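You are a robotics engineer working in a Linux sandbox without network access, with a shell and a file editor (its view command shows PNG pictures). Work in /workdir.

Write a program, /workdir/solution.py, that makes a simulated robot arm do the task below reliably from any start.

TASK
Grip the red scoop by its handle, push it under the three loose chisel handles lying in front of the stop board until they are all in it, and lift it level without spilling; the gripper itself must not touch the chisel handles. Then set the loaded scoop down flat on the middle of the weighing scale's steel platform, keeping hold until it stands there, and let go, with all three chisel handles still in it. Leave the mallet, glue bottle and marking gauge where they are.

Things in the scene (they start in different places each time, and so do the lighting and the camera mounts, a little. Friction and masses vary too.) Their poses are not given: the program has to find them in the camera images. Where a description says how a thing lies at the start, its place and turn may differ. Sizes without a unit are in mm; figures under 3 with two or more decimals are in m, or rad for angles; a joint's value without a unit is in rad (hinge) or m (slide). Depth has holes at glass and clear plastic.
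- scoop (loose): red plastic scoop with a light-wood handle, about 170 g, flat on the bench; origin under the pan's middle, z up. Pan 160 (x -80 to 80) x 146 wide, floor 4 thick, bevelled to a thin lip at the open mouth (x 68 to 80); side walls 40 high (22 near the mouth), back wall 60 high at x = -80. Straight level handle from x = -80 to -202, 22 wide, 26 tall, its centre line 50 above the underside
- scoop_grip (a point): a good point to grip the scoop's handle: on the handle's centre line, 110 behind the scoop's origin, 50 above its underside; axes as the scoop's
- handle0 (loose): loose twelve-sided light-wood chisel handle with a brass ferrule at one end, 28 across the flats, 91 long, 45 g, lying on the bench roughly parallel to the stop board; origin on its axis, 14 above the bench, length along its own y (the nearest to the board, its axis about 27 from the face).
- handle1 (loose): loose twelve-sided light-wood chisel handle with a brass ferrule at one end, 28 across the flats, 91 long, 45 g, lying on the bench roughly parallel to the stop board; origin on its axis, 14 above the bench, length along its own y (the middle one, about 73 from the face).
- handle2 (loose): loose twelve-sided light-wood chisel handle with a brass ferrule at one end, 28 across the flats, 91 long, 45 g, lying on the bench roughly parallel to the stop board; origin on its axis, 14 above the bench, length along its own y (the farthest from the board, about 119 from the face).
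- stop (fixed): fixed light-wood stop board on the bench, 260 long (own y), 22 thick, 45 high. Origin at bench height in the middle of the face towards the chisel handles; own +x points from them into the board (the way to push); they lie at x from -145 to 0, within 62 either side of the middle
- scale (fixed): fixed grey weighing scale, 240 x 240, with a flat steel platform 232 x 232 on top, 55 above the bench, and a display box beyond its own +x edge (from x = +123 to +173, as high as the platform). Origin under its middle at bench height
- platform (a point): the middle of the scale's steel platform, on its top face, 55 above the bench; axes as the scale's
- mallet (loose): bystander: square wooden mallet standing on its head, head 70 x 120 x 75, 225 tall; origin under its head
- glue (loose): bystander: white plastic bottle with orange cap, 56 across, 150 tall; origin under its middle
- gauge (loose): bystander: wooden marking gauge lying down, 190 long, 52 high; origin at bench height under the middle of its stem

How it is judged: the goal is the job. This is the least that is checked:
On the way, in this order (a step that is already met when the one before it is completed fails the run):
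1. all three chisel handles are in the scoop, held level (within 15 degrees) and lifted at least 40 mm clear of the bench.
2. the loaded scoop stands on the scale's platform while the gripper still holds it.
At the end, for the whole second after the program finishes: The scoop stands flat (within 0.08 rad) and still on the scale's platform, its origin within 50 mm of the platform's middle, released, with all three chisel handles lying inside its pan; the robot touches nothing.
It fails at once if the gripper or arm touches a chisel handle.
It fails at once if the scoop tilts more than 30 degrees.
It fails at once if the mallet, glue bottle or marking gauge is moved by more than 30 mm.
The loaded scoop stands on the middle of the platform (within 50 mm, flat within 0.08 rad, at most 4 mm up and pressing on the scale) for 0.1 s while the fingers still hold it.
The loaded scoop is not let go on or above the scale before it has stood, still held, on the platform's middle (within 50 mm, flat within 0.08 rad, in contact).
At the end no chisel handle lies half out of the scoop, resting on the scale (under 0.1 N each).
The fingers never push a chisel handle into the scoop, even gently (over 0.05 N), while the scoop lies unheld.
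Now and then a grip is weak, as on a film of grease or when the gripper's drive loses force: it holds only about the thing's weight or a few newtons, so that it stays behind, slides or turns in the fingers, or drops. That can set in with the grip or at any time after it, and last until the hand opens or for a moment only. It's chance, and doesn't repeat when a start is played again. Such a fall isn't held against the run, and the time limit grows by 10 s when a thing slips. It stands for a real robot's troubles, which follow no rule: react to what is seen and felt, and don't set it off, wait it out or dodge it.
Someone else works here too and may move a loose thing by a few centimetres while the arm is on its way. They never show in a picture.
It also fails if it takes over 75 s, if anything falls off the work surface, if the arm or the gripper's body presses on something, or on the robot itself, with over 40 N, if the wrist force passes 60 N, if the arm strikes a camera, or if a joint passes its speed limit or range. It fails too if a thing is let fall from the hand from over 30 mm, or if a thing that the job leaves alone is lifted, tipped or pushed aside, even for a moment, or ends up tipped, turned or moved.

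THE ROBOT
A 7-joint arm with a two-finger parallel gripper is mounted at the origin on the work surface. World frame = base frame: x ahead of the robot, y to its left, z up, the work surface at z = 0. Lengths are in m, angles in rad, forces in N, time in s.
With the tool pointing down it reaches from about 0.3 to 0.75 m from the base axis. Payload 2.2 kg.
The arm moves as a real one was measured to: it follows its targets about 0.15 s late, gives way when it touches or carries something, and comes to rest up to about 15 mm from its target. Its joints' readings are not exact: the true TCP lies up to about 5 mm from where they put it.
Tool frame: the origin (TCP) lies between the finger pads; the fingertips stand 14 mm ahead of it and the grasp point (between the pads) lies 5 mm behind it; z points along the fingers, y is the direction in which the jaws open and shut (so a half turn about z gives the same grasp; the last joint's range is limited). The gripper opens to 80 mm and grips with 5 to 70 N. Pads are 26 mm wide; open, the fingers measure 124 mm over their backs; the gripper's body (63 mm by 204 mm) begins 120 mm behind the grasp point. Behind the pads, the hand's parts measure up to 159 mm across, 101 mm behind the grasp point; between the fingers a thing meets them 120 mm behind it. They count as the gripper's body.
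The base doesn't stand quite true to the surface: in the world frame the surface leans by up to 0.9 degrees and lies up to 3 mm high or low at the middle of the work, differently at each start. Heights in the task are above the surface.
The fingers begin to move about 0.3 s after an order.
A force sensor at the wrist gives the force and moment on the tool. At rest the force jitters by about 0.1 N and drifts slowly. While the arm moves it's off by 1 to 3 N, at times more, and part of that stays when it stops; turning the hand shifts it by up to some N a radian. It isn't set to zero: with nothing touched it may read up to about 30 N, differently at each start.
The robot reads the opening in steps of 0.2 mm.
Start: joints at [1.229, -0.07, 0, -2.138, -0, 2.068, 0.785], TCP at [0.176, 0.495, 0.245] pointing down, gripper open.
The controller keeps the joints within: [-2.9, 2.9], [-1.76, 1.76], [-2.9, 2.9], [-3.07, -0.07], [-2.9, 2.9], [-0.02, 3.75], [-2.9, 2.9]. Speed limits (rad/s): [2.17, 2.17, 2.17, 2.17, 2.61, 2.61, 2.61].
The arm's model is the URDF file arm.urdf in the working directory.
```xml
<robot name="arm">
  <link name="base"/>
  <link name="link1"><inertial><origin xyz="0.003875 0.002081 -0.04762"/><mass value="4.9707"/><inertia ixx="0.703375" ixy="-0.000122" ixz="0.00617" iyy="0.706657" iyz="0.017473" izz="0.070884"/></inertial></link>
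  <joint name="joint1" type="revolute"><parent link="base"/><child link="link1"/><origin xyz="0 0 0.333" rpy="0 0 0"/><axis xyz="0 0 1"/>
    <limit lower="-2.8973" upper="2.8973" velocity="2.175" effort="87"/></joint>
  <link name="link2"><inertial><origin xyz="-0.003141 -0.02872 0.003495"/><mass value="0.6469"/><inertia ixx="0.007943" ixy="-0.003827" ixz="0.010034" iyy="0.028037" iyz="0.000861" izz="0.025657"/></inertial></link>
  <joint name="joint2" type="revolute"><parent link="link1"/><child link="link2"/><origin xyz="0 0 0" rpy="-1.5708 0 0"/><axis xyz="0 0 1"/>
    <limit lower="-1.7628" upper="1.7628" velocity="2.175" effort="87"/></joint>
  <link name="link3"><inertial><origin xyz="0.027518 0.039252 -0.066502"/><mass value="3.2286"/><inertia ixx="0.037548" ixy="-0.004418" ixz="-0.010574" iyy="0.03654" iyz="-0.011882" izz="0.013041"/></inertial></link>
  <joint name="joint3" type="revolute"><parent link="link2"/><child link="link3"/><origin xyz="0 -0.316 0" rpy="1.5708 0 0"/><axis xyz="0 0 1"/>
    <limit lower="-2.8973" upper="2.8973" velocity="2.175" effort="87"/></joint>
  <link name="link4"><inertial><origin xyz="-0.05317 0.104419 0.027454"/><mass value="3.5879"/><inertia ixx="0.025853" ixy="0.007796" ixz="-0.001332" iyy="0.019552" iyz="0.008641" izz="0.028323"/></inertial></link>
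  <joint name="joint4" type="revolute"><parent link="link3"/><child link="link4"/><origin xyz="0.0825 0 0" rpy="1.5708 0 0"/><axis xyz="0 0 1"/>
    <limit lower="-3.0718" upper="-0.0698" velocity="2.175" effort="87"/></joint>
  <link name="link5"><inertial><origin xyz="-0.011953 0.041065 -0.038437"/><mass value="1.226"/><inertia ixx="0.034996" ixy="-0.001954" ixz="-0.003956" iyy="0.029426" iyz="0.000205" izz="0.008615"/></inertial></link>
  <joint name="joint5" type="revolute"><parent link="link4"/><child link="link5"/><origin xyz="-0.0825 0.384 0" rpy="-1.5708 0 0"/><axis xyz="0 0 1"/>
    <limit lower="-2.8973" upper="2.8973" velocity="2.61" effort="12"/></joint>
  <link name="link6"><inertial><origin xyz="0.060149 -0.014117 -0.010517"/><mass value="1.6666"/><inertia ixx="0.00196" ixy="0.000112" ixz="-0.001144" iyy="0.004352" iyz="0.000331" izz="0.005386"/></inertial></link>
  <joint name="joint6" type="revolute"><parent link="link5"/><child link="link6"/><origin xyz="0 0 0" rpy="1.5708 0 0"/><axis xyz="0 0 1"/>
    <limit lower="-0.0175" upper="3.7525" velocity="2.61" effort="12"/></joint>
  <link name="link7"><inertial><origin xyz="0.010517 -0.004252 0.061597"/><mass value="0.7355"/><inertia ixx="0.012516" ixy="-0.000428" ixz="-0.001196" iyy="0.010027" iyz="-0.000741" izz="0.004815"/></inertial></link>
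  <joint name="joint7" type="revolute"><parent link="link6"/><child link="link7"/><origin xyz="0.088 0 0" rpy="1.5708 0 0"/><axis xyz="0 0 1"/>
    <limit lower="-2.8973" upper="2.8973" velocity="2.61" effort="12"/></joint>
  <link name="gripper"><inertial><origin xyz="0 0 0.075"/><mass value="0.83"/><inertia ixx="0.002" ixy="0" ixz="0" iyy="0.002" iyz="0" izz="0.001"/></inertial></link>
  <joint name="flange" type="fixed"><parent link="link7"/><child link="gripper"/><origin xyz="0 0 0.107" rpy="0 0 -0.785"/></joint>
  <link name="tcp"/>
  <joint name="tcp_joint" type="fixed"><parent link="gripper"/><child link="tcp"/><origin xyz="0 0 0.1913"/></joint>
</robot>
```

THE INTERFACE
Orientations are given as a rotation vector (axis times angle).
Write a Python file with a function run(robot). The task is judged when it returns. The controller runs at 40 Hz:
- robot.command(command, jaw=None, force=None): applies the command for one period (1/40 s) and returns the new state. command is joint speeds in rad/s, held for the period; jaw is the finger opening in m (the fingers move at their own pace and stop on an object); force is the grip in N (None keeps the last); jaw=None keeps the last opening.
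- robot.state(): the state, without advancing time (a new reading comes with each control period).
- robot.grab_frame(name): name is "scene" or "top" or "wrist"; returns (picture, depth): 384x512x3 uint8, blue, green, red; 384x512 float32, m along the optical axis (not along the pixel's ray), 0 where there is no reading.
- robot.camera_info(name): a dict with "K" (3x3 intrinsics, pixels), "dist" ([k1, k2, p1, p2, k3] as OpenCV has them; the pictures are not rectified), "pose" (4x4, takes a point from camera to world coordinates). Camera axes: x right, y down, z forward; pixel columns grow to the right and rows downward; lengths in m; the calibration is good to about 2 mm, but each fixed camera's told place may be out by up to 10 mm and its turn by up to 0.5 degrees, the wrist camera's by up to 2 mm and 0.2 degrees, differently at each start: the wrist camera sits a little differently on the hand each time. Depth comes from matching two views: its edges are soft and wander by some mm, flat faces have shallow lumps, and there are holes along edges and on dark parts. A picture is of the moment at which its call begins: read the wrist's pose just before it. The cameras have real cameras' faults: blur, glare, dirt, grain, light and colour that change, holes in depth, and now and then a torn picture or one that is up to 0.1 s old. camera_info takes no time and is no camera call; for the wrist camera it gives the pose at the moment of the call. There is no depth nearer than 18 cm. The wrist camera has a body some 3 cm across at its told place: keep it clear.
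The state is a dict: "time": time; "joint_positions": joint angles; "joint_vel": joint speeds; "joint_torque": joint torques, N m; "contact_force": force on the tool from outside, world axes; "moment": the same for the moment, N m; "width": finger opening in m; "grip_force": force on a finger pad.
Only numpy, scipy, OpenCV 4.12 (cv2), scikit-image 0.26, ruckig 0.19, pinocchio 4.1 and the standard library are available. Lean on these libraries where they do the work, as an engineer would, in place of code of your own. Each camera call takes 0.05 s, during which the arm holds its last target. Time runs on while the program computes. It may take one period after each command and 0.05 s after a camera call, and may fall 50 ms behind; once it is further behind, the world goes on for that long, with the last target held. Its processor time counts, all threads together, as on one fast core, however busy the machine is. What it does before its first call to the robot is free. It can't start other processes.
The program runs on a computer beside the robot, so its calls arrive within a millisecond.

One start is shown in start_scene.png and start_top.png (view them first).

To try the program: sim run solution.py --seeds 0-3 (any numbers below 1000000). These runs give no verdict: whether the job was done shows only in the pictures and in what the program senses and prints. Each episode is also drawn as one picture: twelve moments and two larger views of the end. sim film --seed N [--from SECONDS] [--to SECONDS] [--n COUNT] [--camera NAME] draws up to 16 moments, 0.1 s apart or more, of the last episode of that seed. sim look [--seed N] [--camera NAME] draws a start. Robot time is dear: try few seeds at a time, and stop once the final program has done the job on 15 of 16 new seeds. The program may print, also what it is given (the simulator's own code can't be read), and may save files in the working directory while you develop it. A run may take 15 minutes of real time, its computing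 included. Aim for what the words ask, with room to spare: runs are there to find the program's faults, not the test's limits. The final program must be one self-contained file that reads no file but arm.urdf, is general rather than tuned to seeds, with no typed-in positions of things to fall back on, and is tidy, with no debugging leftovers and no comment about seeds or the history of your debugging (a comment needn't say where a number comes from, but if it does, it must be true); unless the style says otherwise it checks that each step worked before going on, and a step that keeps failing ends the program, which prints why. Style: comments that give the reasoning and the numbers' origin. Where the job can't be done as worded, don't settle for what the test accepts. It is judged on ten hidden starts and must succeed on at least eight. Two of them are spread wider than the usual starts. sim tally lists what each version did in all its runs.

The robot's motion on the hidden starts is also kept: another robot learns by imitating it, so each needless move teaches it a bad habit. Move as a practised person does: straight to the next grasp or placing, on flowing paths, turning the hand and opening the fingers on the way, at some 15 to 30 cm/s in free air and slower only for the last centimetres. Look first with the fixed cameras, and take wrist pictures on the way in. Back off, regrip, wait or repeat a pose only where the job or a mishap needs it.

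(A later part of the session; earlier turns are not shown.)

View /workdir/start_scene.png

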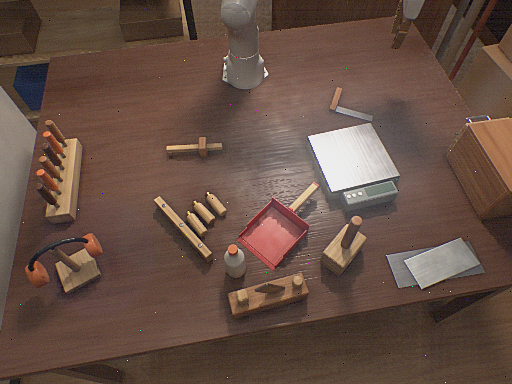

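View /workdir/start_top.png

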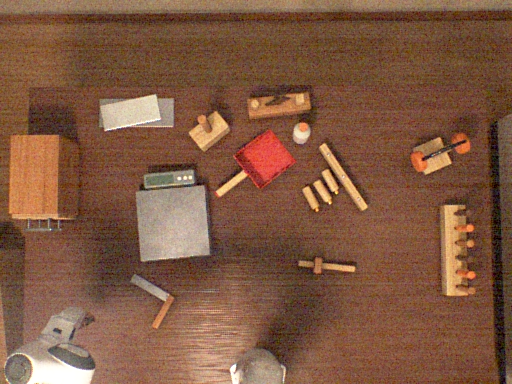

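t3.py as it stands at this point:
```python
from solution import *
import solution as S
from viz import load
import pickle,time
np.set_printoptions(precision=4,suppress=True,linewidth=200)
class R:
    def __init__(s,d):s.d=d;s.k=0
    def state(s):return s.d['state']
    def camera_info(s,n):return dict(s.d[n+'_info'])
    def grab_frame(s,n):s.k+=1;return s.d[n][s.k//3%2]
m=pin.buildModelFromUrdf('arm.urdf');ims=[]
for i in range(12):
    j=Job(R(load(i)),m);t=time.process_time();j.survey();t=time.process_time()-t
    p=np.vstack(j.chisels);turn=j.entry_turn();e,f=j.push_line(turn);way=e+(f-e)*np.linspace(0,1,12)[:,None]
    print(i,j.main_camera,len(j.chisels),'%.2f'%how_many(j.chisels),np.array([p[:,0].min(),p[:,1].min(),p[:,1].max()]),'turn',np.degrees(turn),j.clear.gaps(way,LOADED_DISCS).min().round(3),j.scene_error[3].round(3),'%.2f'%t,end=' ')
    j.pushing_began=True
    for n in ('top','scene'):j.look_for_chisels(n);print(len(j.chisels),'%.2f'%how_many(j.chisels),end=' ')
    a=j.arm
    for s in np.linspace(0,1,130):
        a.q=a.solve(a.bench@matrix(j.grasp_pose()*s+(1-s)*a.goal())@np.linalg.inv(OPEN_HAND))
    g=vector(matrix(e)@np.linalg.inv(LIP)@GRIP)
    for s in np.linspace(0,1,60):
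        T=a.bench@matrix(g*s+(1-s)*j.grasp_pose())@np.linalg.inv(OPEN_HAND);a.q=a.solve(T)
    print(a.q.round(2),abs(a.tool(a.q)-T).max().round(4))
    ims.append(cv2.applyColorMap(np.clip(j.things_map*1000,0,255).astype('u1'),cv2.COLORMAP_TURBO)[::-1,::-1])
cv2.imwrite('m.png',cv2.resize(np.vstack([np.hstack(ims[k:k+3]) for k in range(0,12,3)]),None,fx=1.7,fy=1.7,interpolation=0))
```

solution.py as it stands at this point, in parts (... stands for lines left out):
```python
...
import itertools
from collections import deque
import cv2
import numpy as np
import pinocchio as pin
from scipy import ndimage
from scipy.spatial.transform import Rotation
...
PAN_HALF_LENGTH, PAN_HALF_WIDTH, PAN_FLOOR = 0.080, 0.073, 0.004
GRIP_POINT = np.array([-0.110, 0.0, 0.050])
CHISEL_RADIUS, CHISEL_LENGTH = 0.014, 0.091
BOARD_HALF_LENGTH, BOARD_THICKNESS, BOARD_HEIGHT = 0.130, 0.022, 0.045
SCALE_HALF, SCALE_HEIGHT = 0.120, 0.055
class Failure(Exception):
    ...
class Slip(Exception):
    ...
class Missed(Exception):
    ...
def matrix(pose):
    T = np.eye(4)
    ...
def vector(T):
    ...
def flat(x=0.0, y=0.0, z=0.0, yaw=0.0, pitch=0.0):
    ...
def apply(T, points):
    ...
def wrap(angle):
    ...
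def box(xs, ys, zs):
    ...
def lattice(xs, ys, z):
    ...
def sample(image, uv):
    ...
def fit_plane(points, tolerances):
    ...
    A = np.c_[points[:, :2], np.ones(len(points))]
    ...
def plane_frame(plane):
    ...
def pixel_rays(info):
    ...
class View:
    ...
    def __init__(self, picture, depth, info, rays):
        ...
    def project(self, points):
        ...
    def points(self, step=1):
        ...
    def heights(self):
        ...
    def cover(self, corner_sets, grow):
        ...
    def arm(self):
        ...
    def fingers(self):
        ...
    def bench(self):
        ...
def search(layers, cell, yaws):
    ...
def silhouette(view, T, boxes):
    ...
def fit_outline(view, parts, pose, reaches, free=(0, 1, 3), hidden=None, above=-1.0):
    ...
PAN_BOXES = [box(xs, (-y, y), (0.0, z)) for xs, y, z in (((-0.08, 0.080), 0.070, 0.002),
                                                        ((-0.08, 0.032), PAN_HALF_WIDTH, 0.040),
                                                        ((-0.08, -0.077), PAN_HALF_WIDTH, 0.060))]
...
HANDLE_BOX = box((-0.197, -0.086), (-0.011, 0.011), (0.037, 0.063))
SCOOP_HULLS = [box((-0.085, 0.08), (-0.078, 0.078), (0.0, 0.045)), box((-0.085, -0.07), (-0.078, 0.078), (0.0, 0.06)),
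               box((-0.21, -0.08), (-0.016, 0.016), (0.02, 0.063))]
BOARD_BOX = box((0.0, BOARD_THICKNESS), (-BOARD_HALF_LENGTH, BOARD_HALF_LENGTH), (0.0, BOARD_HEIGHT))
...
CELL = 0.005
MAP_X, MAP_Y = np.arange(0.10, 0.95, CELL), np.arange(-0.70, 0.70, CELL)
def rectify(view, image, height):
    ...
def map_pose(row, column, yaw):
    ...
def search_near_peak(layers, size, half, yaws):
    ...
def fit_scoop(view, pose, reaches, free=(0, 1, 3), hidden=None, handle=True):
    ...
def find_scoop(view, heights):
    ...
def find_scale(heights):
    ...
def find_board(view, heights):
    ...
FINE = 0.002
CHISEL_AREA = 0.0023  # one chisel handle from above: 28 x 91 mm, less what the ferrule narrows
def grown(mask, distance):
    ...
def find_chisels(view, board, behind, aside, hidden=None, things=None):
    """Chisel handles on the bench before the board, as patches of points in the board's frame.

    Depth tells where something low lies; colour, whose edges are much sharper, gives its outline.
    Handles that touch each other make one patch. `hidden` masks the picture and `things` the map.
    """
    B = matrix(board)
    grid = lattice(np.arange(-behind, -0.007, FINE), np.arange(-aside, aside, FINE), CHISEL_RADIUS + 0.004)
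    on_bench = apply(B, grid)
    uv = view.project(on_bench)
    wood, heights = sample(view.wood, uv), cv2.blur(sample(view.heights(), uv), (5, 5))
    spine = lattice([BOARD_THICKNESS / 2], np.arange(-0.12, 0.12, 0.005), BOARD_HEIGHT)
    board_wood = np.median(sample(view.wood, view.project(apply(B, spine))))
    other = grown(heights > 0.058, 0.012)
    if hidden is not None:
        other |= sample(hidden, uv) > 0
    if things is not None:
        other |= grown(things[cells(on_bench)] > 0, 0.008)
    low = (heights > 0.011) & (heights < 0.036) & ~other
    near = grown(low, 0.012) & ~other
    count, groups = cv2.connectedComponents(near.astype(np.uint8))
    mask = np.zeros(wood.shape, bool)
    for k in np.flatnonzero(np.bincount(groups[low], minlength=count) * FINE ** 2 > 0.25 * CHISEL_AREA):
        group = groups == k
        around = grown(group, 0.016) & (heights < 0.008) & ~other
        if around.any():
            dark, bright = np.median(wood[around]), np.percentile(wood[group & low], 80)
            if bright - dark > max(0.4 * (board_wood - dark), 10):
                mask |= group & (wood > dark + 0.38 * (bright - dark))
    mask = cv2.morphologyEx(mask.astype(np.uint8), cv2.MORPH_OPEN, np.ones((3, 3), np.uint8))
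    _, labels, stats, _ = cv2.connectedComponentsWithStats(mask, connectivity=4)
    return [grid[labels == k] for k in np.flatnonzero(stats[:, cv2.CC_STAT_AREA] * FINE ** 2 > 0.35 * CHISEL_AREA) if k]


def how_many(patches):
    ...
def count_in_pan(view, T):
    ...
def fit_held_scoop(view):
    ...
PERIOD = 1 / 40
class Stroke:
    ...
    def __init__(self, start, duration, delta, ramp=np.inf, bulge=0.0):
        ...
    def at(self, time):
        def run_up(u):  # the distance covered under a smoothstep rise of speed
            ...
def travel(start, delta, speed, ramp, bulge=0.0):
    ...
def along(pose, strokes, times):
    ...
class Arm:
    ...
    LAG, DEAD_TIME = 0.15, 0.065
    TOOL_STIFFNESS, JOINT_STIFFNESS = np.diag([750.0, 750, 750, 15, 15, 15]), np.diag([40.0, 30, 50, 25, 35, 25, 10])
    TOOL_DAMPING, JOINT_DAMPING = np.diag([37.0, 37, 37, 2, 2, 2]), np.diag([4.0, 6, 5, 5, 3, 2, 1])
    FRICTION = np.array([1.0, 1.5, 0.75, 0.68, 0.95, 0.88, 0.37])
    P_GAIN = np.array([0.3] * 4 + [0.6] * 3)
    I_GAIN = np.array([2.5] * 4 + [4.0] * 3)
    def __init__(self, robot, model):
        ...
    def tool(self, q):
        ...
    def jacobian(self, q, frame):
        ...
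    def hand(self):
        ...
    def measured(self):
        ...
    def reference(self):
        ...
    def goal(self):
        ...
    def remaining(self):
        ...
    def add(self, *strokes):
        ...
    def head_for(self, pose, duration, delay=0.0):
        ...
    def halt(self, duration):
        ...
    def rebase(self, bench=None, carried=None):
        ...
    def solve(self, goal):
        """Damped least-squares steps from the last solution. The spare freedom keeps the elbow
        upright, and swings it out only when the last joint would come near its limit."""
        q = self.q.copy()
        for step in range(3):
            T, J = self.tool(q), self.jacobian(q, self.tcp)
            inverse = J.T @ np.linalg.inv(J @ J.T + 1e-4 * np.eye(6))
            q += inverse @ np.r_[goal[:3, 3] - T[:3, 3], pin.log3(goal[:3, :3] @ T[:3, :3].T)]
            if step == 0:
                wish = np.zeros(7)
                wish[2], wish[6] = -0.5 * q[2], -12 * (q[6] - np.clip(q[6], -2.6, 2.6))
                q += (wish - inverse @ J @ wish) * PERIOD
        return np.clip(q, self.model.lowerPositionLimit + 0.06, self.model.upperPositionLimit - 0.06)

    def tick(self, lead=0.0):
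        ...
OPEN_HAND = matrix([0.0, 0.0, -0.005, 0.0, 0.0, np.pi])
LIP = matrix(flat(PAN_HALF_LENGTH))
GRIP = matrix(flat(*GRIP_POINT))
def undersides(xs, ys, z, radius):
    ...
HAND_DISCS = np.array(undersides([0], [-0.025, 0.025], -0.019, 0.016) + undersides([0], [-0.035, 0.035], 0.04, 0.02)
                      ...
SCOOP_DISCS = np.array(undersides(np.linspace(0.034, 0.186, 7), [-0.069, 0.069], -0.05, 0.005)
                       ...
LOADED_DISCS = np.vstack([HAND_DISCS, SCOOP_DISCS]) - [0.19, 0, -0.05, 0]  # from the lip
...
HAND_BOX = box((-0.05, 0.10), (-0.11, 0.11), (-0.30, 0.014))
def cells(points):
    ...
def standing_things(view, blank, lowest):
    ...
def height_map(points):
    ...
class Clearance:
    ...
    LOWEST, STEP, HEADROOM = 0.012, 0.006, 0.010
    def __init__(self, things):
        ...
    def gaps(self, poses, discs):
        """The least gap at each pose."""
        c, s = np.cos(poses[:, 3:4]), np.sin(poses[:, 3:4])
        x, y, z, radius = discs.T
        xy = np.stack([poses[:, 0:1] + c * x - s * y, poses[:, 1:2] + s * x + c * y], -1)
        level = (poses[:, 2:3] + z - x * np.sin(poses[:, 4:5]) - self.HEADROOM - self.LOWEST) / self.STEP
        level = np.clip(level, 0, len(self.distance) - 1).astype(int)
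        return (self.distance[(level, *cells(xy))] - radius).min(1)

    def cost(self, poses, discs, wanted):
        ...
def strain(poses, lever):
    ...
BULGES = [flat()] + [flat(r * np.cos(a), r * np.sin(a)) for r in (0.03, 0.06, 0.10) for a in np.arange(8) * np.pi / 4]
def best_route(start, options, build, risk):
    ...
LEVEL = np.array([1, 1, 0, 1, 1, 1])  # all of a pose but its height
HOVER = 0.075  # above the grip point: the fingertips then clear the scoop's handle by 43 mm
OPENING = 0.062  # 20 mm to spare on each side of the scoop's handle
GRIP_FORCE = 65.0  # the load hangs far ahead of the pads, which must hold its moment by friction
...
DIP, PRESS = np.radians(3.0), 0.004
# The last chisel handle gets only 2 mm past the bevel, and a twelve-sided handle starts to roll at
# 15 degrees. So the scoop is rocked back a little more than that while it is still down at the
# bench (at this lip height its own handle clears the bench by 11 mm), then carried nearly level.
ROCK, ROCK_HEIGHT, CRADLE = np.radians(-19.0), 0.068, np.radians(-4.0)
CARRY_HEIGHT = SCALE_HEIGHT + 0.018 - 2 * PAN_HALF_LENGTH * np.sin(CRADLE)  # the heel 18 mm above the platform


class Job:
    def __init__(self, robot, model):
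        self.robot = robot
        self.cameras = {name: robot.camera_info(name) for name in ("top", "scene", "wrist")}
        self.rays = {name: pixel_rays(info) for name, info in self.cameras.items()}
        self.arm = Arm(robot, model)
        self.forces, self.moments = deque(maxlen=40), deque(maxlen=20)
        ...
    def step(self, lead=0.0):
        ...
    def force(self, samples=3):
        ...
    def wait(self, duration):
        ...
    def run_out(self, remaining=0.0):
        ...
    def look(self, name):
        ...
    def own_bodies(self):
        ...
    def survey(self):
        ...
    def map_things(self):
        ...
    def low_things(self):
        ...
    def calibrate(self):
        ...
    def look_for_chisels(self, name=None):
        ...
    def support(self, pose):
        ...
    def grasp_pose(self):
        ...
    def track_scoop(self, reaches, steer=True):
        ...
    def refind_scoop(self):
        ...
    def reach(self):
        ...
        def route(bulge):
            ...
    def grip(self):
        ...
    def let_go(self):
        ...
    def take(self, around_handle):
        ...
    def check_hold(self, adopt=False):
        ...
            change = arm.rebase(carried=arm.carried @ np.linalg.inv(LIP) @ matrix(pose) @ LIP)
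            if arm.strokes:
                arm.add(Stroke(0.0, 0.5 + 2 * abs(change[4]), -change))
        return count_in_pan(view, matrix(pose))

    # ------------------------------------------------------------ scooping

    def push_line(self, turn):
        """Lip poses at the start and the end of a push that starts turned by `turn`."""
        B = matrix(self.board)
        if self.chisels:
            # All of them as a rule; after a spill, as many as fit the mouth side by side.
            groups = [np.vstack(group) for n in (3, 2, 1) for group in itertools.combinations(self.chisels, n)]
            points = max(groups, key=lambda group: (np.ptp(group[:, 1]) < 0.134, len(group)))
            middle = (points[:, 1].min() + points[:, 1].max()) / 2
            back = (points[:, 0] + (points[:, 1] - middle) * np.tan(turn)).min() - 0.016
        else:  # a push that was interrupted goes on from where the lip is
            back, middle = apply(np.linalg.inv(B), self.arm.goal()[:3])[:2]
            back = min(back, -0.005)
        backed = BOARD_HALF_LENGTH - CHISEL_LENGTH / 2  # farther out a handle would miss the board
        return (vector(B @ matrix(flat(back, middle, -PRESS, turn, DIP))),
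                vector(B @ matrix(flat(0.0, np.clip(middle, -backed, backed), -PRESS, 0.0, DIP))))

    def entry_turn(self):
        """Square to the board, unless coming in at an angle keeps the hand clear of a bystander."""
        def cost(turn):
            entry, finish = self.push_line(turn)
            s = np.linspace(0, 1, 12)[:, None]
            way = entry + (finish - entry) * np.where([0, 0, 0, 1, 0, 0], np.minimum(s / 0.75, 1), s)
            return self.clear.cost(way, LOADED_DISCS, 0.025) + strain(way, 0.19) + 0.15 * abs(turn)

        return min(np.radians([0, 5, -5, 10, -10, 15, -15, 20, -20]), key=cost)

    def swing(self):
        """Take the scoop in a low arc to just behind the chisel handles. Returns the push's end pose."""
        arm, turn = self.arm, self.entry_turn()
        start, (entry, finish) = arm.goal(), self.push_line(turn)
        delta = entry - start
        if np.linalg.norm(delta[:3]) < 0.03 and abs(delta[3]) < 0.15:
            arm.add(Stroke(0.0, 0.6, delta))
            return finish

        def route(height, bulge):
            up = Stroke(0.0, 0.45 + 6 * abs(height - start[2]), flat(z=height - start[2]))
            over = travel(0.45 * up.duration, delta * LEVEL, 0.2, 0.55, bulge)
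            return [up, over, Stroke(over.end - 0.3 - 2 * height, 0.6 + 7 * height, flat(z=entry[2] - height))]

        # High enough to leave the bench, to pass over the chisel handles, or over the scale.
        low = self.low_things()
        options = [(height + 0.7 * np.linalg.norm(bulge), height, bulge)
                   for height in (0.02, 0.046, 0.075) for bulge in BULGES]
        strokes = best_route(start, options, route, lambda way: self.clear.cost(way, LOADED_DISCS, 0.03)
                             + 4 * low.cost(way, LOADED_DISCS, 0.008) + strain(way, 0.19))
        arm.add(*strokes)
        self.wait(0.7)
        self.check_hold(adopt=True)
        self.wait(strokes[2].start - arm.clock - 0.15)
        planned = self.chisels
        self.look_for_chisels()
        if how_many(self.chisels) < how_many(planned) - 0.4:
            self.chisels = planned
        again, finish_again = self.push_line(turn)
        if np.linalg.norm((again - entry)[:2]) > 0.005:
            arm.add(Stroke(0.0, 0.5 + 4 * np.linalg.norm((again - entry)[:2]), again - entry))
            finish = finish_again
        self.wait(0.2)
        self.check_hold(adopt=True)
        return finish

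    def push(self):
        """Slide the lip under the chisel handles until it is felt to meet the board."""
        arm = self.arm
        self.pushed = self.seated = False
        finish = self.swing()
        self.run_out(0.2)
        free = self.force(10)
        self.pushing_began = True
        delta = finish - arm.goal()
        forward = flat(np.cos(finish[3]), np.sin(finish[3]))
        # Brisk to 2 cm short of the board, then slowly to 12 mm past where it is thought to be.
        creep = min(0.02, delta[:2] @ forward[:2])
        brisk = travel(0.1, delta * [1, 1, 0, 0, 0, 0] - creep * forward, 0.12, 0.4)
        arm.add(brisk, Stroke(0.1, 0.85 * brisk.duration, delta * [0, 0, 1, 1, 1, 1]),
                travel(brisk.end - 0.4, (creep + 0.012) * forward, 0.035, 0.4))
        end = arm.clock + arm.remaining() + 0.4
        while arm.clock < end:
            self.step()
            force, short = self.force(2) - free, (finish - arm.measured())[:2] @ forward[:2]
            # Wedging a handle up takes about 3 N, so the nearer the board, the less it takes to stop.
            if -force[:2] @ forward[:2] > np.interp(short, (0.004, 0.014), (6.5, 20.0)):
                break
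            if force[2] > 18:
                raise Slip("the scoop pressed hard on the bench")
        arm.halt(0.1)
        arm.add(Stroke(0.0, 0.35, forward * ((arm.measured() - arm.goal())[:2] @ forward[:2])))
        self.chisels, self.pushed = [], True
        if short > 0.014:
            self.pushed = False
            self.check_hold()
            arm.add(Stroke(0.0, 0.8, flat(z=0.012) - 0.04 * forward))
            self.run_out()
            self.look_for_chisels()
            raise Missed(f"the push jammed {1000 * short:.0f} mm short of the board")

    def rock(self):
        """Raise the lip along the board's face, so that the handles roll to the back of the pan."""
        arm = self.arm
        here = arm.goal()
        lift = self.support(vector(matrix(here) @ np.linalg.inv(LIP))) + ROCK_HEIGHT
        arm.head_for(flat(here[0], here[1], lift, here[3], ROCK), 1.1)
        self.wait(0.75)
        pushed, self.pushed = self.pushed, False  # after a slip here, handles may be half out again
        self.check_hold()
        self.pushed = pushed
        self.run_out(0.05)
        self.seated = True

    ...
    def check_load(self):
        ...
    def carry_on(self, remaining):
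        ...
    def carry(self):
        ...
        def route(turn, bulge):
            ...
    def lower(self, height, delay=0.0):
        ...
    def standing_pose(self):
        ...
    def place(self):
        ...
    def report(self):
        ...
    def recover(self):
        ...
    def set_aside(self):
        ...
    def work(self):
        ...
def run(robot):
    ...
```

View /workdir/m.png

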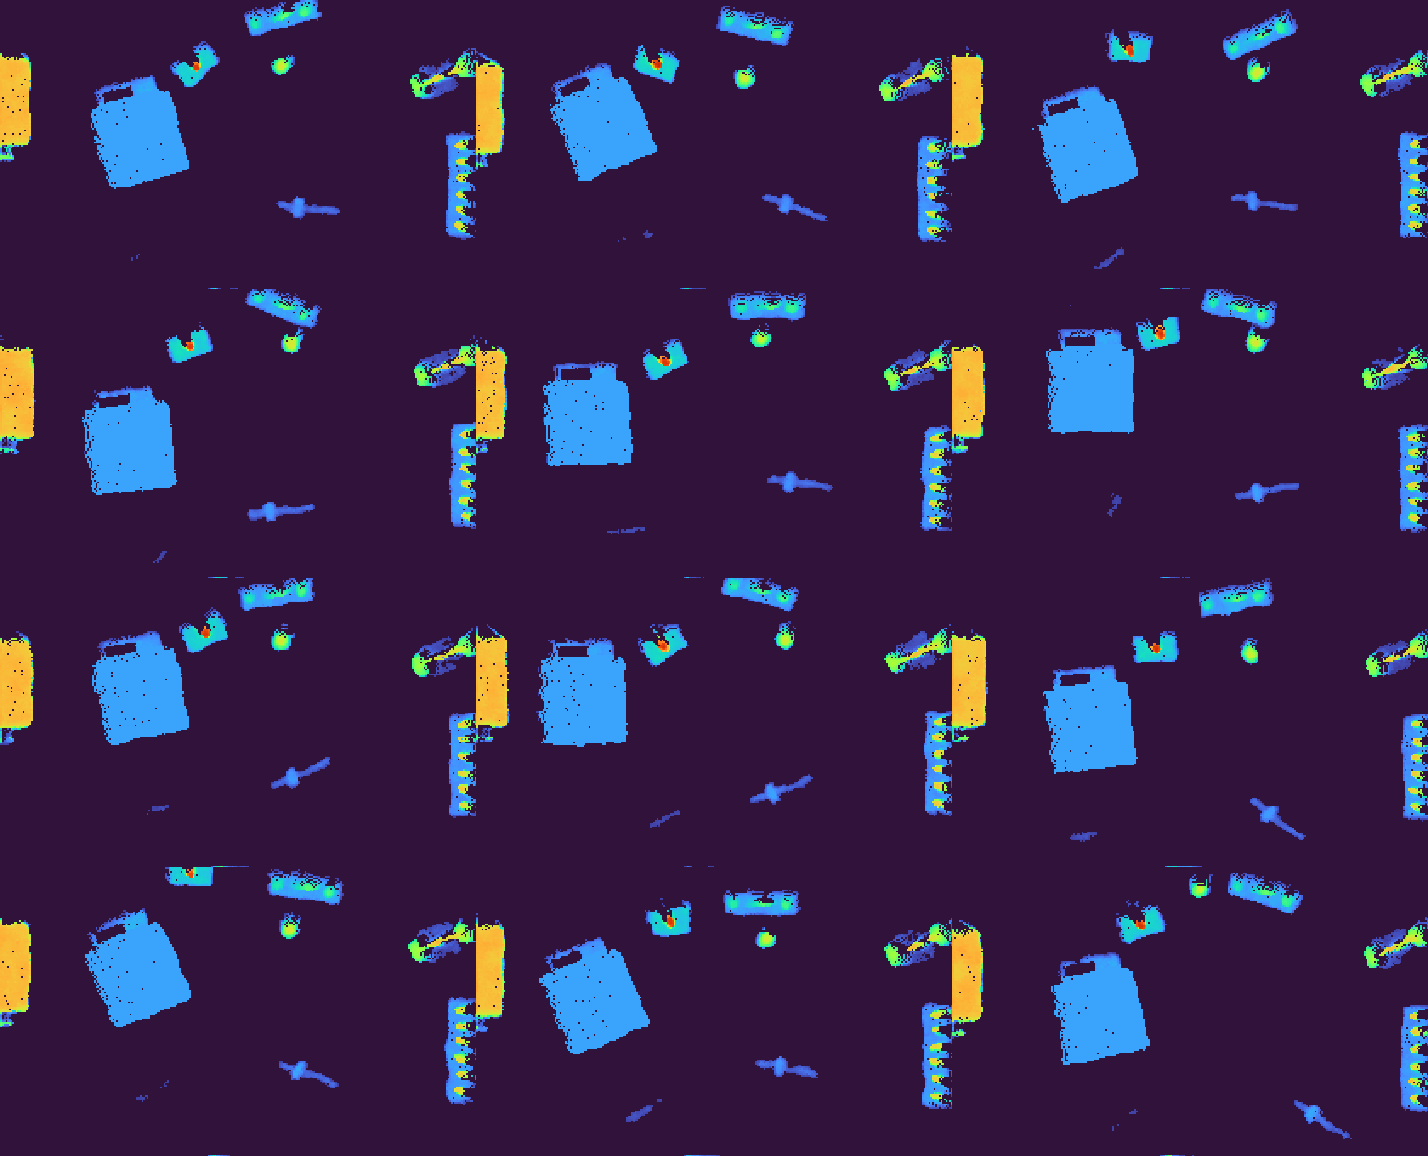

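```bash
cd /workdir; python3 - <<'E'
s=open('part2.py').read()
s=s.replace('''        """Damped least-squares steps from the last solution. The spare freedom keeps the elbow
        upright, and swings it out only when the last joint would come near its limit."""''','''        """Damped least-squares steps from the last solution. The spare freedom swings the elbow
        out when the last joint would come near its limit."""''')
s=s.replace('''                wish = np.zeros(7)
                wish[2], wish[6] = -0.5 * q[2], -12 * (q[6] - np.clip(q[6], -2.6, 2.6))
''','''                wish = -12 * np.eye(7)[6] * (q[6] - np.clip(q[6], -2.6, 2.6))
''')
s=s.replace('''        x, y, z, radius = discs.T
''','''        x, y, z, radius = discs.T
        pitch = poses[:, 4:5]
        x, z = x * np.cos(pitch) + z * np.sin(pitch), z * np.cos(pitch) - x * np.sin(pitch)
''').replace("z - x * np.sin(poses[:, 4:5]) - self.HEADROOM","z - self.HEADROOM")
open('part2.py','w').write(s)
s=open('part3.py').read()
s=s.replace('''    def push_line(self, turn):
        """Lip poses at the start and the end of a push that starts turned by `turn`."""''','''    def push_line(self, turn, dip):
        """Lip poses at the start and the end of a push that starts with this turn and dip."""''')
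s=s.replace("flat(back, middle, -PRESS, turn, DIP)","flat(back, middle, -PRESS, turn, dip)")
a=s.index("    def entry_turn");b=s.index("    def swing(self)")
s=s[:a]+'''    def entry_angles(self):
        """Square to the board, unless coming in at an angle keeps the hand clear of a bystander,
        or a steeper dip lifts the end of the scoop's handle over the scale."""
        def cost(angles):
            entry, finish = self.push_line(*angles)
            way = entry + (finish - entry) * np.linspace(0, 1, 12)[:, None]
            return (self.clear.cost(way, LOADED_DISCS, 0.025) + strain(way, 0.19)
                    + 0.2 * abs(angles[0]) + 0.15 * angles[1])

        return min(itertools.product(np.radians([0, 5, -5, 10, -10, 15, -15, 20, -20]), (DIP, np.radians(8))), key=cost)

'''+s[b:]
s=s.replace("arm, turn = self.arm, self.entry_turn()","arm, angles = self.arm, self.entry_angles()").replace("self.push_line(turn)","self.push_line(*angles)")
s=s.replace("Stroke(0.1, 0.85 * brisk.duration, delta * [0, 0, 1, 1, 1, 1])","Stroke(0.1, brisk.duration, delta * [0, 0, 1, 1, 1, 1])")
s=s.replace('''        arm.head_for(flat(here[0], here[1], lift, here[3], ROCK), 1.1)
''','''
        def route(extra):  # rocking leans the hand back, so beside a bystander it may have to rise more
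            return [Stroke(0.0, 1.1, flat(here[0], here[1], lift + extra, here[3], ROCK) - here)]

        arm.add(*best_route(here, [(extra, extra) for extra in (0.0, 0.01, 0.02)], route,
                            lambda way: self.clear.cost(way, LOADED_DISCS, 0.02)))
''')
open('part3.py','w').write(s)
E
cat part1.py part2.py part3.py > solution.py
sed -i 's/turn=j.entry_turn();e,f=j.push_line(turn)/turn=j.entry_angles();e,f=j.push_line(*turn)/' t3.py
python3 - <<'E'
s=open('t3.py').read()
s=s.replace("j.look_for_chisels(n);print(len(j.chisels),'%.2f'%how_many(j.chisels),end=' ')","""
        v=j.look_for_chisels(n);print(len(j.chisels),'%.2f'%how_many(j.chisels),end=' ')
        if len(j.chisels)!=3:
            im=cv2.resize(j.robot.d[n][0][0],None,fx=3,fy=3)
            for p in j.chisels:
                u=v.project(apply(matrix(j.board),p));cv2.polylines(im,[cv2.convexHull((u*3+1).astype('i4'))],True,(0,255,0));print(sample(v.heights(),u[None]).mean().round(3),round(how_many([p]),2),end='|')
            bad.append(im[330:930,300:1250])""").replace("ims=[]","ims=[];bad=[]")
s+="\nif bad:bad+=[bad[0]*0]*(len(bad)%2);cv2.imwrite('m2.png',np.vstack([np.hstack(bad[k:k+2]) for k in range(0,len(bad),2)]))"
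open('t3.py','w').write(s)
E
OMP_NUM_THREADS=1 python3 t3.py
```

View /workdir/m2.png

```text
0 top 3 2.98 [-0.132 -0.057  0.057] turn [0. 3.] 0.021 0.004 0.85 3 2.98 3 3.27 [ 0.32  0.74 -0.67 -1.64  0.61  2.17  2.21] 0.0
1 top 3 3.03 [-0.134 -0.057  0.053] turn [0. 3.] 0.018 0.006 0.44 3 3.03 4 3.48 0.044 0.69|0.022 1.01|0.02 0.93|0.025 0.85|[ 0.58  0.14 -0.48 -2.44  0.2   2.51  1.69] 0.0
2 top 3 2.83 [-0.134 -0.041  0.053] turn [0. 3.] 0.028 0.005 0.48 3 2.90 3 3.11 [ 0.56  0.58 -0.59 -1.84  0.51  2.3   2.24] 0.0
3 top 3 2.82 [-0.136 -0.053  0.047] turn [0. 3.] 0.05 0.001 0.41 3 2.85 3 3.19 [ 0.68  0.24 -0.58 -2.36  0.33  2.56  2.29] 0.0
4 top 3 2.74 [-0.132 -0.043  0.055] turn [15.  3.] 0.03 0.017 0.33 3 2.74 3 2.61 [ 0.57  0.64 -0.55 -1.78  0.5   2.28  2.16] 0.0
5 top 3 3.01 [-0.136 -0.045  0.061] turn [0. 3.] 0.031 0.018 0.36 3 3.00 4 3.94 0.039 0.94|0.022 0.98|0.021 1.02|0.021 1.0|[ 0.43  0.62 -0.44 -1.75  0.42  2.29  2.22] 0.0
6 top 3 2.82 [-0.136 -0.051  0.057] turn [0. 3.] 0.071 0.017 0.38 3 2.78 3 2.71 [ 0.52  0.48 -0.64 -2.03  0.47  2.35  2.04] 0.0
7 top 3 2.92 [-0.136 -0.045  0.057] turn [5. 3.] 0.021 -0.005 0.35 3 2.93 3 3.18 [ 0.47  0.81 -0.74 -1.6   0.71  2.15  2.26] 0.0
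8 top 3 2.69 [-0.13  -0.053  0.043] turn [0. 3.] 0.043 0.013 0.42 4 3.55 0.01 0.81|0.022 0.89|0.021 0.96|0.02 0.89|3 3.14 [ 0.59  0.04 -0.55 -2.57  0.13  2.6   2.29] 0.0
9 top 3 3.18 [-0.14  -0.045  0.057] turn [0. 3.] 0.014 0.003 0.49 3 3.26 3 2.82 [ 0.6   0.67 -0.62 -1.74  0.54  2.24  2.14] 0.0
10 top 3 3.05 [-0.136 -0.053  0.057] turn [0. 3.] 0.033 0.001 0.34 3 3.07 3 2.92 [ 0.6   0.56 -0.61 -1.94  0.53  2.34  2.09] 0.0
11 top 3 3.04 [-0.134 -0.049  0.057] turn [-10.   8.] 0.007 0.005 0.42 4 3.25 0.011 0.51|0.022 0.9|0.02 0.94|0.023 0.9|3 2.55 [ 0.84  0.2  -0.75 -2.42  0.49  2.57  2.35] 0.0
```

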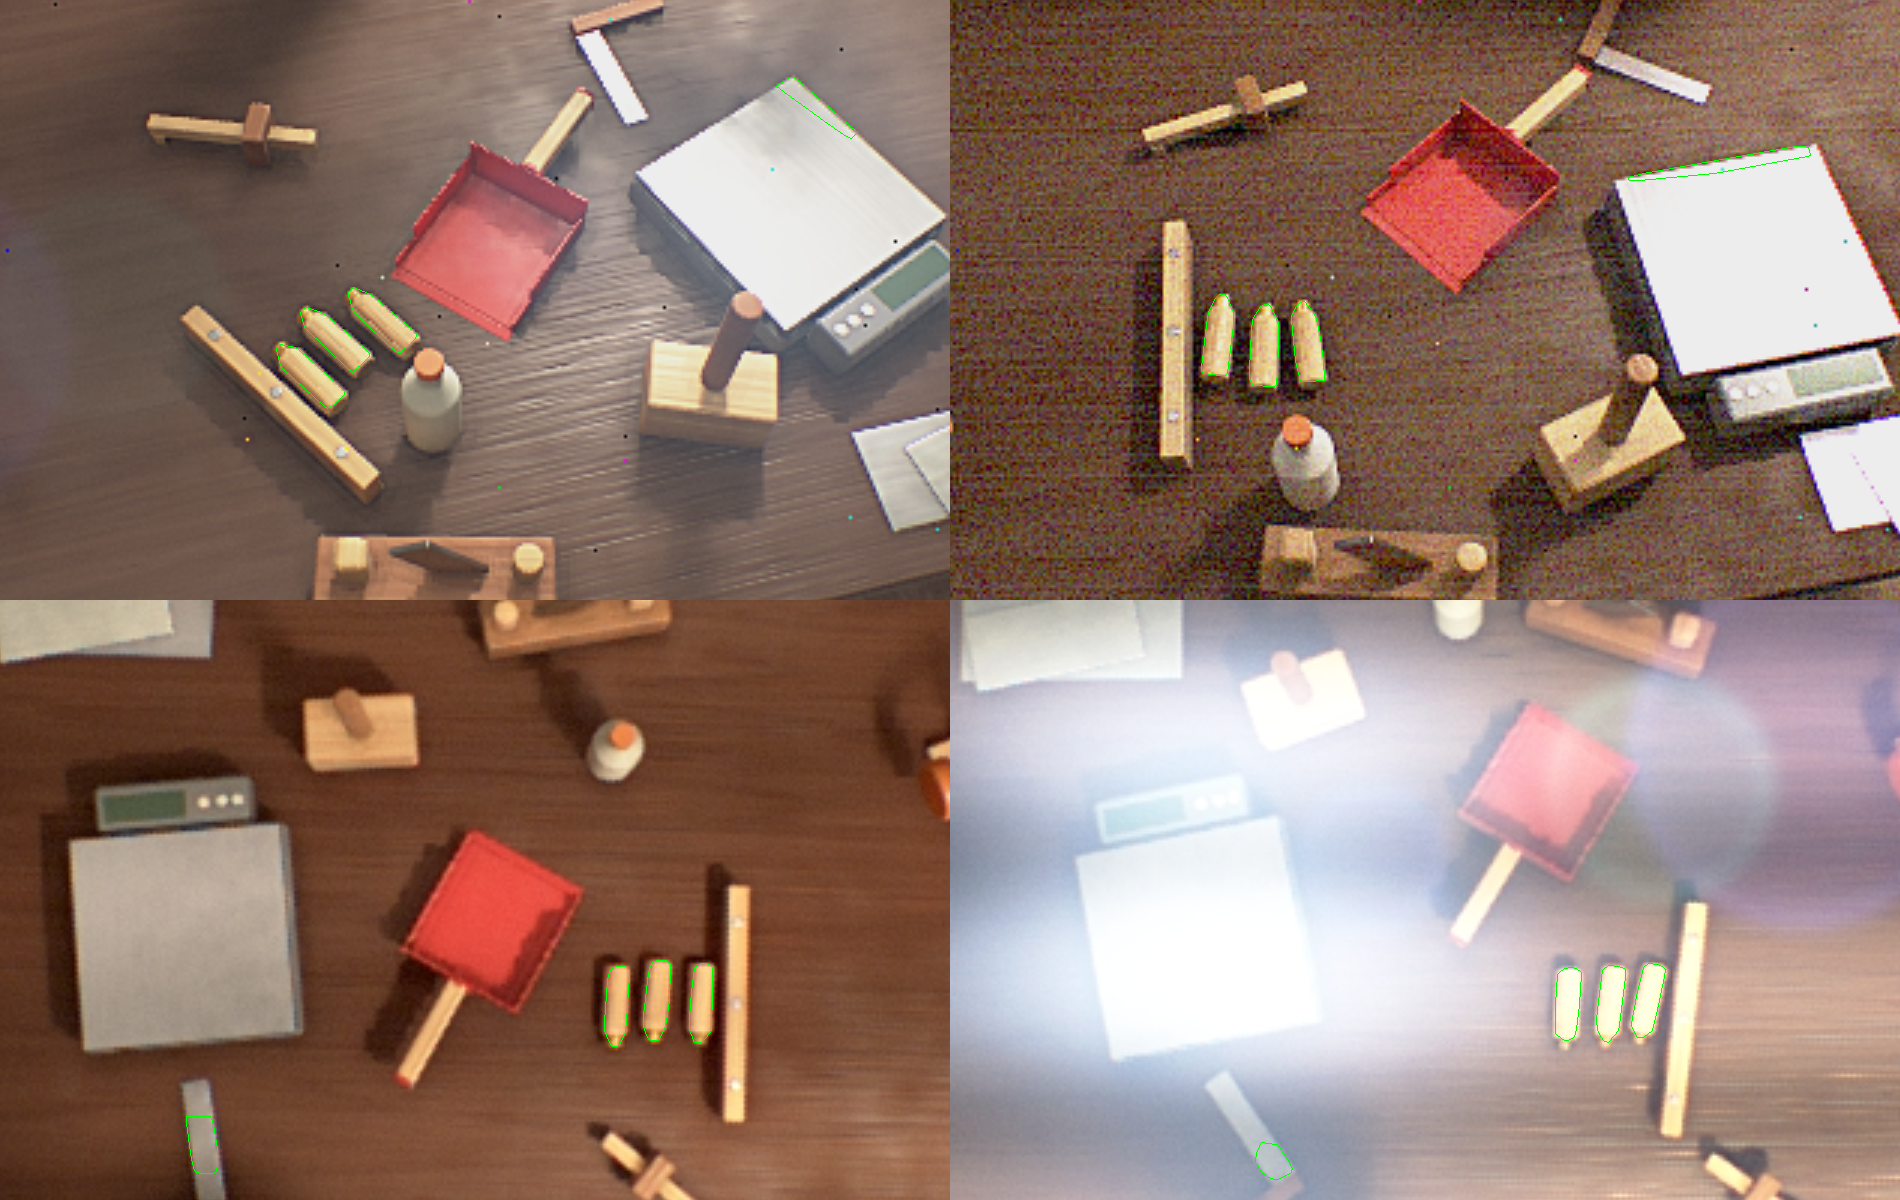

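```bash
cd /workdir; python3 - <<'E'
s=open('part2.py').read()
s=s.replace('''    return [grid[labels == k] for k in np.flatnonzero(stats[:, cv2.CC_STAT_AREA] * FINE ** 2 > 0.35 * CHISEL_AREA) if k]
''','''    # The soft depth makes a handle about 21 mm high on average; bright steel lies lower or higher.
    return [grid[labels == k] for k in np.flatnonzero(stats[:, cv2.CC_STAT_AREA] * FINE ** 2 > 0.35 * CHISEL_AREA)
            if k and 0.014 < heights[labels == k].mean() < 0.032]
''')
s=s.replace('''        """Damped least-squares steps from the last solution. The spare freedom swings the elbow
        out when the last joint would come near its limit."""
        q = self.q.copy()
''','''        """Damped least-squares steps from the last solution. The third joint is used sparingly, which
        keeps the elbow up; it swings out only when the last joint would come near its limit."""
        q, use = self.q.copy(), np.array([1, 1, 0.3, 1, 1, 1, 1])
''').replace("inverse = J.T @ np.linalg.inv(J @ J.T + 1e-4 * np.eye(6))","inverse = (J * use).T @ np.linalg.inv((J * use) @ J.T + 1e-4 * np.eye(6))")
s=s.replace("wish = -12 * np.eye(7)[6]","wish = -25 * np.eye(7)[6]")
open('part2.py','w').write(s)
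s=open('part3.py').read()
s=s.replace('''            way = entry + (finish - entry) * np.linspace(0, 1, 12)[:, None]
''','''            strokes = push_strokes(entry, finish)
            way = along(entry, strokes, np.linspace(0.0, strokes[0].end, 16))
''')
a=s.index("        delta = finish - arm.goal()\n");b=s.index("        end = arm.clock + arm.remaining() + 0.4")
s=s[:a]+'''        forward = flat(np.cos(finish[3]), np.sin(finish[3]))
        arm.add(*push_strokes(arm.goal(), finish))
'''+s[b:]
s=s.replace('''class Job:''','''def push_strokes(entry, finish):
    """Brisk to 2 cm short of the board, squaring up on the way, then slow to 12 mm past where it is thought to be."""
    delta, forward = finish - entry, flat(np.cos(finish[3]), np.sin(finish[3]))
    creep = min(0.02, delta[:2] @ forward[:2])
    brisk = travel(0.1, delta * [1, 1, 0, 0, 0, 0] - creep * forward, 0.12, 0.4)
    return [brisk, Stroke(0.1, brisk.duration, flat(yaw=delta[3])),
            Stroke(0.1 + 0.35 * brisk.duration, 0.65 * brisk.duration, delta * [0, 0, 1, 0, 1, 1]),
            travel(brisk.end - 0.4, (creep + 0.012) * forward, 0.035, 0.4)]


class Job:''')
open('part3.py','w').write(s)
s=open('t3.py').read()
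s=s.replace("way=e+(f-e)*np.linspace(0,1,12)[:,None]","way=along(e,push_strokes(e,f),np.linspace(0,1.8,20))")
open('t3.py','w').write(s)
s=open('wrap.py').read()
s=s.replace("    r=R()\n","""    r=R()
    def trace(cls,name,show):
        f=getattr(cls,name)
        def g(self,*a,**k):
            t=robot.state()['time']; out=f(self,*a,**k); msg=show(self,out)
            if msg is not None: print('%.2f-%.2f'%(t,robot.state()['time']),name,msg)
            return out
        setattr(cls,name,g)
    P=lambda p:np.r_[p[:3]*1e3,np.degrees(p[3:])].round(1)
    global fit_held_scoop
    fh=fit_held_scoop; LAST=[None]
    def fit_held_scoop(v): LAST[0]=fh(v); return LAST[0]
    trace(Job,'survey',lambda j,o:(j.main_camera,P(j.scoop)[[0,1,3]],P(j.board)[[0,1,3]],P(j.scale)[:2],round(how_many(j.chisels),2)))
    trace(Job,'track_scoop',lambda j,o:round(float(o)*1e3,1))
    trace(Job,'calibrate',lambda j,o:P(j.board)[[0,1,3]])
    trace(Job,'entry_angles',lambda j,o:np.degrees(o))
    trace(Job,'look_for_chisels',lambda j,o:(len(j.chisels),round(how_many(j.chisels),2)))
    trace(Job,'check_hold',lambda j,o:(o if o is None else round(float(o),2),None if LAST[0] is None else P(LAST[0])))
    trace(Job,'push',lambda j,o:P(vector(np.linalg.inv(matrix(j.board))@matrix(j.arm.measured()))))
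    trace(Job,'standing_pose',lambda j,o:P(o))
    trace(Job,'recover',lambda j,o:j.held)
    bro=best_route
    def br(start,options,build,risk):
        s=bro(start,options,build,risk); way=along(start,s,np.linspace(.1,max(x.end for x in s),28)); c=risk(way)
        b=max(np.linalg.norm(x.bulge) for x in s)
        if c>.003 or b>0: print('   route risk %.3f bulge %.2f top %.3f'%(c,b,way[:,2].max()))
        return s
    globals()['best_route']=br
""")
open('wrap.py','w').write(s)
E
cat > mk.sh <<'E'
cat part1.py part2.py part3.py > solution.py; cat solution.py wrap.py > dev.py
E
sh mk.sh; OMP_NUM_THREADS=1 python3 t3.py;  sim run dev.py --seeds 0-1
```

```text
0 top 3 2.98 [-0.132 -0.057  0.057] turn [0. 3.] 0.021 0.004 0.74 3 2.98 3 3.27 [ 0.08  0.65 -0.37 -1.66  0.36  2.25  2.34] 0.0
1 top 3 3.03 [-0.134 -0.057  0.053] turn [0. 3.] 0.018 0.006 0.34 3 3.03 3 2.79 [ 0.32  0.12 -0.23 -2.44  0.14  2.52  1.74] 0.0
2 top 3 2.83 [-0.134 -0.041  0.053] turn [0. 3.] 0.028 0.005 0.39 3 2.90 3 3.11 [ 0.31  0.52 -0.31 -1.86  0.3   2.35  2.37] 0.0
3 top 3 2.82 [-0.136 -0.053  0.047] turn [0. 3.] 0.05 0.001 0.45 3 2.85 3 3.19 [ 0.37  0.2  -0.28 -2.37  0.2   2.58  2.38] 0.0
4 top 3 2.74 [-0.132 -0.043  0.055] turn [15.  3.] 0.03 0.017 0.40 3 2.74 3 2.61 [ 0.35  0.58 -0.3  -1.79  0.29  2.33  2.28] 0.0
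5 top 3 3.01 [-0.136 -0.045  0.061] turn [0. 3.] 0.031 0.018 0.35 3 3.00 3 3.00 [ 0.25  0.58 -0.24 -1.76  0.27  2.32  2.31] 0.0
6 top 3 2.82 [-0.136 -0.051  0.057] turn [0. 3.] 0.071 0.017 0.35 3 2.78 3 2.71 [ 0.22  0.41 -0.33 -2.04  0.27  2.4   2.17] 0.0
7 top 3 2.93 [-0.136 -0.045  0.057] turn [5. 3.] 0.02 -0.005 0.63 3 2.93 3 3.19 [ 0.22  0.69 -0.42 -1.62  0.42  2.25  2.41] 0.0
8 top 3 2.69 [-0.13  -0.053  0.043] turn [0. 3.] 0.043 0.013 0.43 3 2.74 3 3.14 [ 0.29  0.03 -0.25 -2.57  0.11  2.6   2.31] 0.0
9 top 3 3.18 [-0.14  -0.045  0.057] turn [0. 3.] 0.014 0.003 0.36 3 3.26 3 2.82 [ 0.36  0.59 -0.33 -1.76  0.31  2.3   2.27] 0.0
10 top 3 3.05 [-0.136 -0.053  0.057] turn [0. 3.] 0.033 0.001 0.40 3 3.07 3 2.92 [ 0.33  0.49 -0.32 -1.96  0.31  2.4   2.23] 0.0
11 top 3 3.04 [-0.134 -0.049  0.057] turn [-5.  8.] 0.021 0.005 0.46 3 2.74 3 2.55 [ 0.41  0.12 -0.33 -2.48  0.33  2.61  2.38] 0.0
seed 0: ran (19.34 s, 0.19 s of it while the program computed)
  peaks (forces smoothed over 0.04 s; joint_speed as a share of its limit): {'wrist_N': 6.02, 'joint_speed': 0.38}
  printed:
    0.09-0.29 survey ('top', array([634.4, -68.8, -38.4]), array([ 529.9, -446.6, -114.6]), array([537.1, 285.5]), 2.98)
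    2.42-2.49 track_scoop 7.6
    2.77-2.84 track_scoop 3.7
    3.17-3.24 track_scoop 4.5
    4.17-4.22 track_scoop 0.1
    4.22-4.27 calibrate [ 533.9 -451.8 -113.5]
    4.27-4.32 look_for_chisels (3, 3.09)
    4.64-4.64 entry_angles [0. 8.]
       route risk 0.019 bulge 0.06 top 0.020
    5.34-5.42 check_hold (0.17, array([-0.6, -2.3, -1.3, -0.6,  0.5,  0. ]))
    6.37-6.44 look_for_chisels (3, 3.04)
    6.62-6.69 check_hold (0.18, array([-0.2,  3.7, -0. ,  1.7, -0. , -0. ]))
    4.64-9.27 push [ 1.5 -0.7 -4.4  0.   3.3 -0. ]
    10.02-10.09 check_hold (1.06, array([-2. , -0.1, -6.6, -0.2,  1.3,  0. ]))
       route risk 0.012 bulge 0.00 top 0.084
    11.57-11.64 check_hold (3.37, array([ -5.1,  -0.8, -11.4,  -0.6,   4. ,   0. ]))
    Slip: the scoop slid 2 mm and turned 4 degrees.
    13.77-13.82 check_hold (3.19, array([-3.6, -2.2, -9.2, -0.8,  3.2,  0. ]))
    13.77-13.82 standing_pose [524.2 246.6  69.3 -75.8  -0.6   0.2]
    13.82-13.87 look_for_chisels (0, 0.0)
    13.39-13.87 recover True
       route risk 0.632 bulge 0.00 top 0.084
    14.57-14.64 check_hold (3.22, array([-0.2,  0.1, -0.3,  0.1,  0.1,  0. ]))
    16.37-16.42 check_hold (3.24, array([-0.1, -0.1,  0.5, -0.1, -0.2,  0. ]))
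    16.37-16.42 standing_pose [527.5 280.   55.5 -69.2  -0.5   0.1]
    Done: the scoop stands 1 mm from the platform's middle with three chisel handles in it.
    log logs/a130.pkl
seed 1: ran (21.36 s, 0.21 s of it while the program computed)
  peaks (forces smoothed over 0.04 s; joint_speed as a share of its limit): {'wrist_N': 11.04, 'joint_speed': 0.5}
  printed:
    0.08-0.31 survey ('top', array([536.7,   7.3, -45.4]), array([ 662.5, -224.4,  -55.5]), array([571.8, 321.5]), 3.03)
    2.01-2.08 track_scoop 22.6
    2.36-2.43 track_scoop 2.3
    2.76-2.83 track_scoop 1.2
    3.76-3.81 track_scoop 1.0
    3.81-3.86 calibrate [ 681.8 -237.4  -54.5]
    3.86-3.91 look_for_chisels (3, 3.03)
    4.23-4.23 entry_angles [0. 3.]
    4.93-5.01 check_hold (0.23, array([-0.2,  0.3, -0.5, -0.3,  0.1,  0. ]))
    5.01-5.08 look_for_chisels (3, 3.03)
    5.26-5.33 check_hold (0.23, array([-0.1,  0.1,  0. ,  0.1,  0.1, -0. ]))
    4.23-7.88 push [-2.  -3.9 -5.9  0.   3.7 -0.1]
    8.63-8.71 check_hold (0.86, array([-3.9,  0.3, -8.5,  0.1,  3.6,  0. ]))
       route risk 0.055 bulge 0.10 top 0.084
    Slip: the scoop slid 1 mm and turned 5 degrees.
    10.63-10.68 check_hold (3.18, array([ -5.4,   0.1, -10.8,   0. ,   5. ,   0. ]))
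    10.63-10.68 standing_pose [549.8 -82.8  66.5 -45.9   1.2  -0.1]
    10.68-10.73 look_for_chisels (0, 0.0)
    12.66-12.71 check_hold (3.21, array([-0.3, -0.1,  0.1, -0. ,  0.3,  0. ]))
    12.66-12.71 standing_pose [551.2 -81.9  -1.5 -46.    0.1   0.1]
    10.26-13.23 recover False
    13.23-13.28 track_scoop 0.6
    14.13-14.18 track_scoop 0.2
    14.18-14.23 look_for_chisels (0, 0.0)
    14.61-14.66 check_hold (3.4, array([-0.1,  0.5, -1.5, -0.5, -0.1,  0. ]))
    15.86-15.93 check_hold (3.36, array([ 0.5,  1.1, -1.3, -0.3, -0.5,  0. ]))
    16.21-16.28 check_hold (3.4, array([ 0.8,  1. , -1.2, -0.3, -0.9,  0. ]))
    16.66-16.73 check_hold (3.4, array([ 0.9,  1. , -1.2, -0.3, -0.9,  0. ]))
    18.38-18.43 check_hold (3.36, array([-0.3,  0.7, -2.4, -0.5,  0.2,  0. ]))
    18.38-18.43 standing_pose [582.4 307.5  54.3 -22.   -0.   -0. ]
    Done: the scoop stands 1 mm from the platform's middle with three chisel handles in it.
    log logs/f48b.pkl
seed 0 drawn, picture: /workdir/pics/film_16_0.png
seed 1 drawn, picture: /workdir/pics/film_16_1.png
2 run
```

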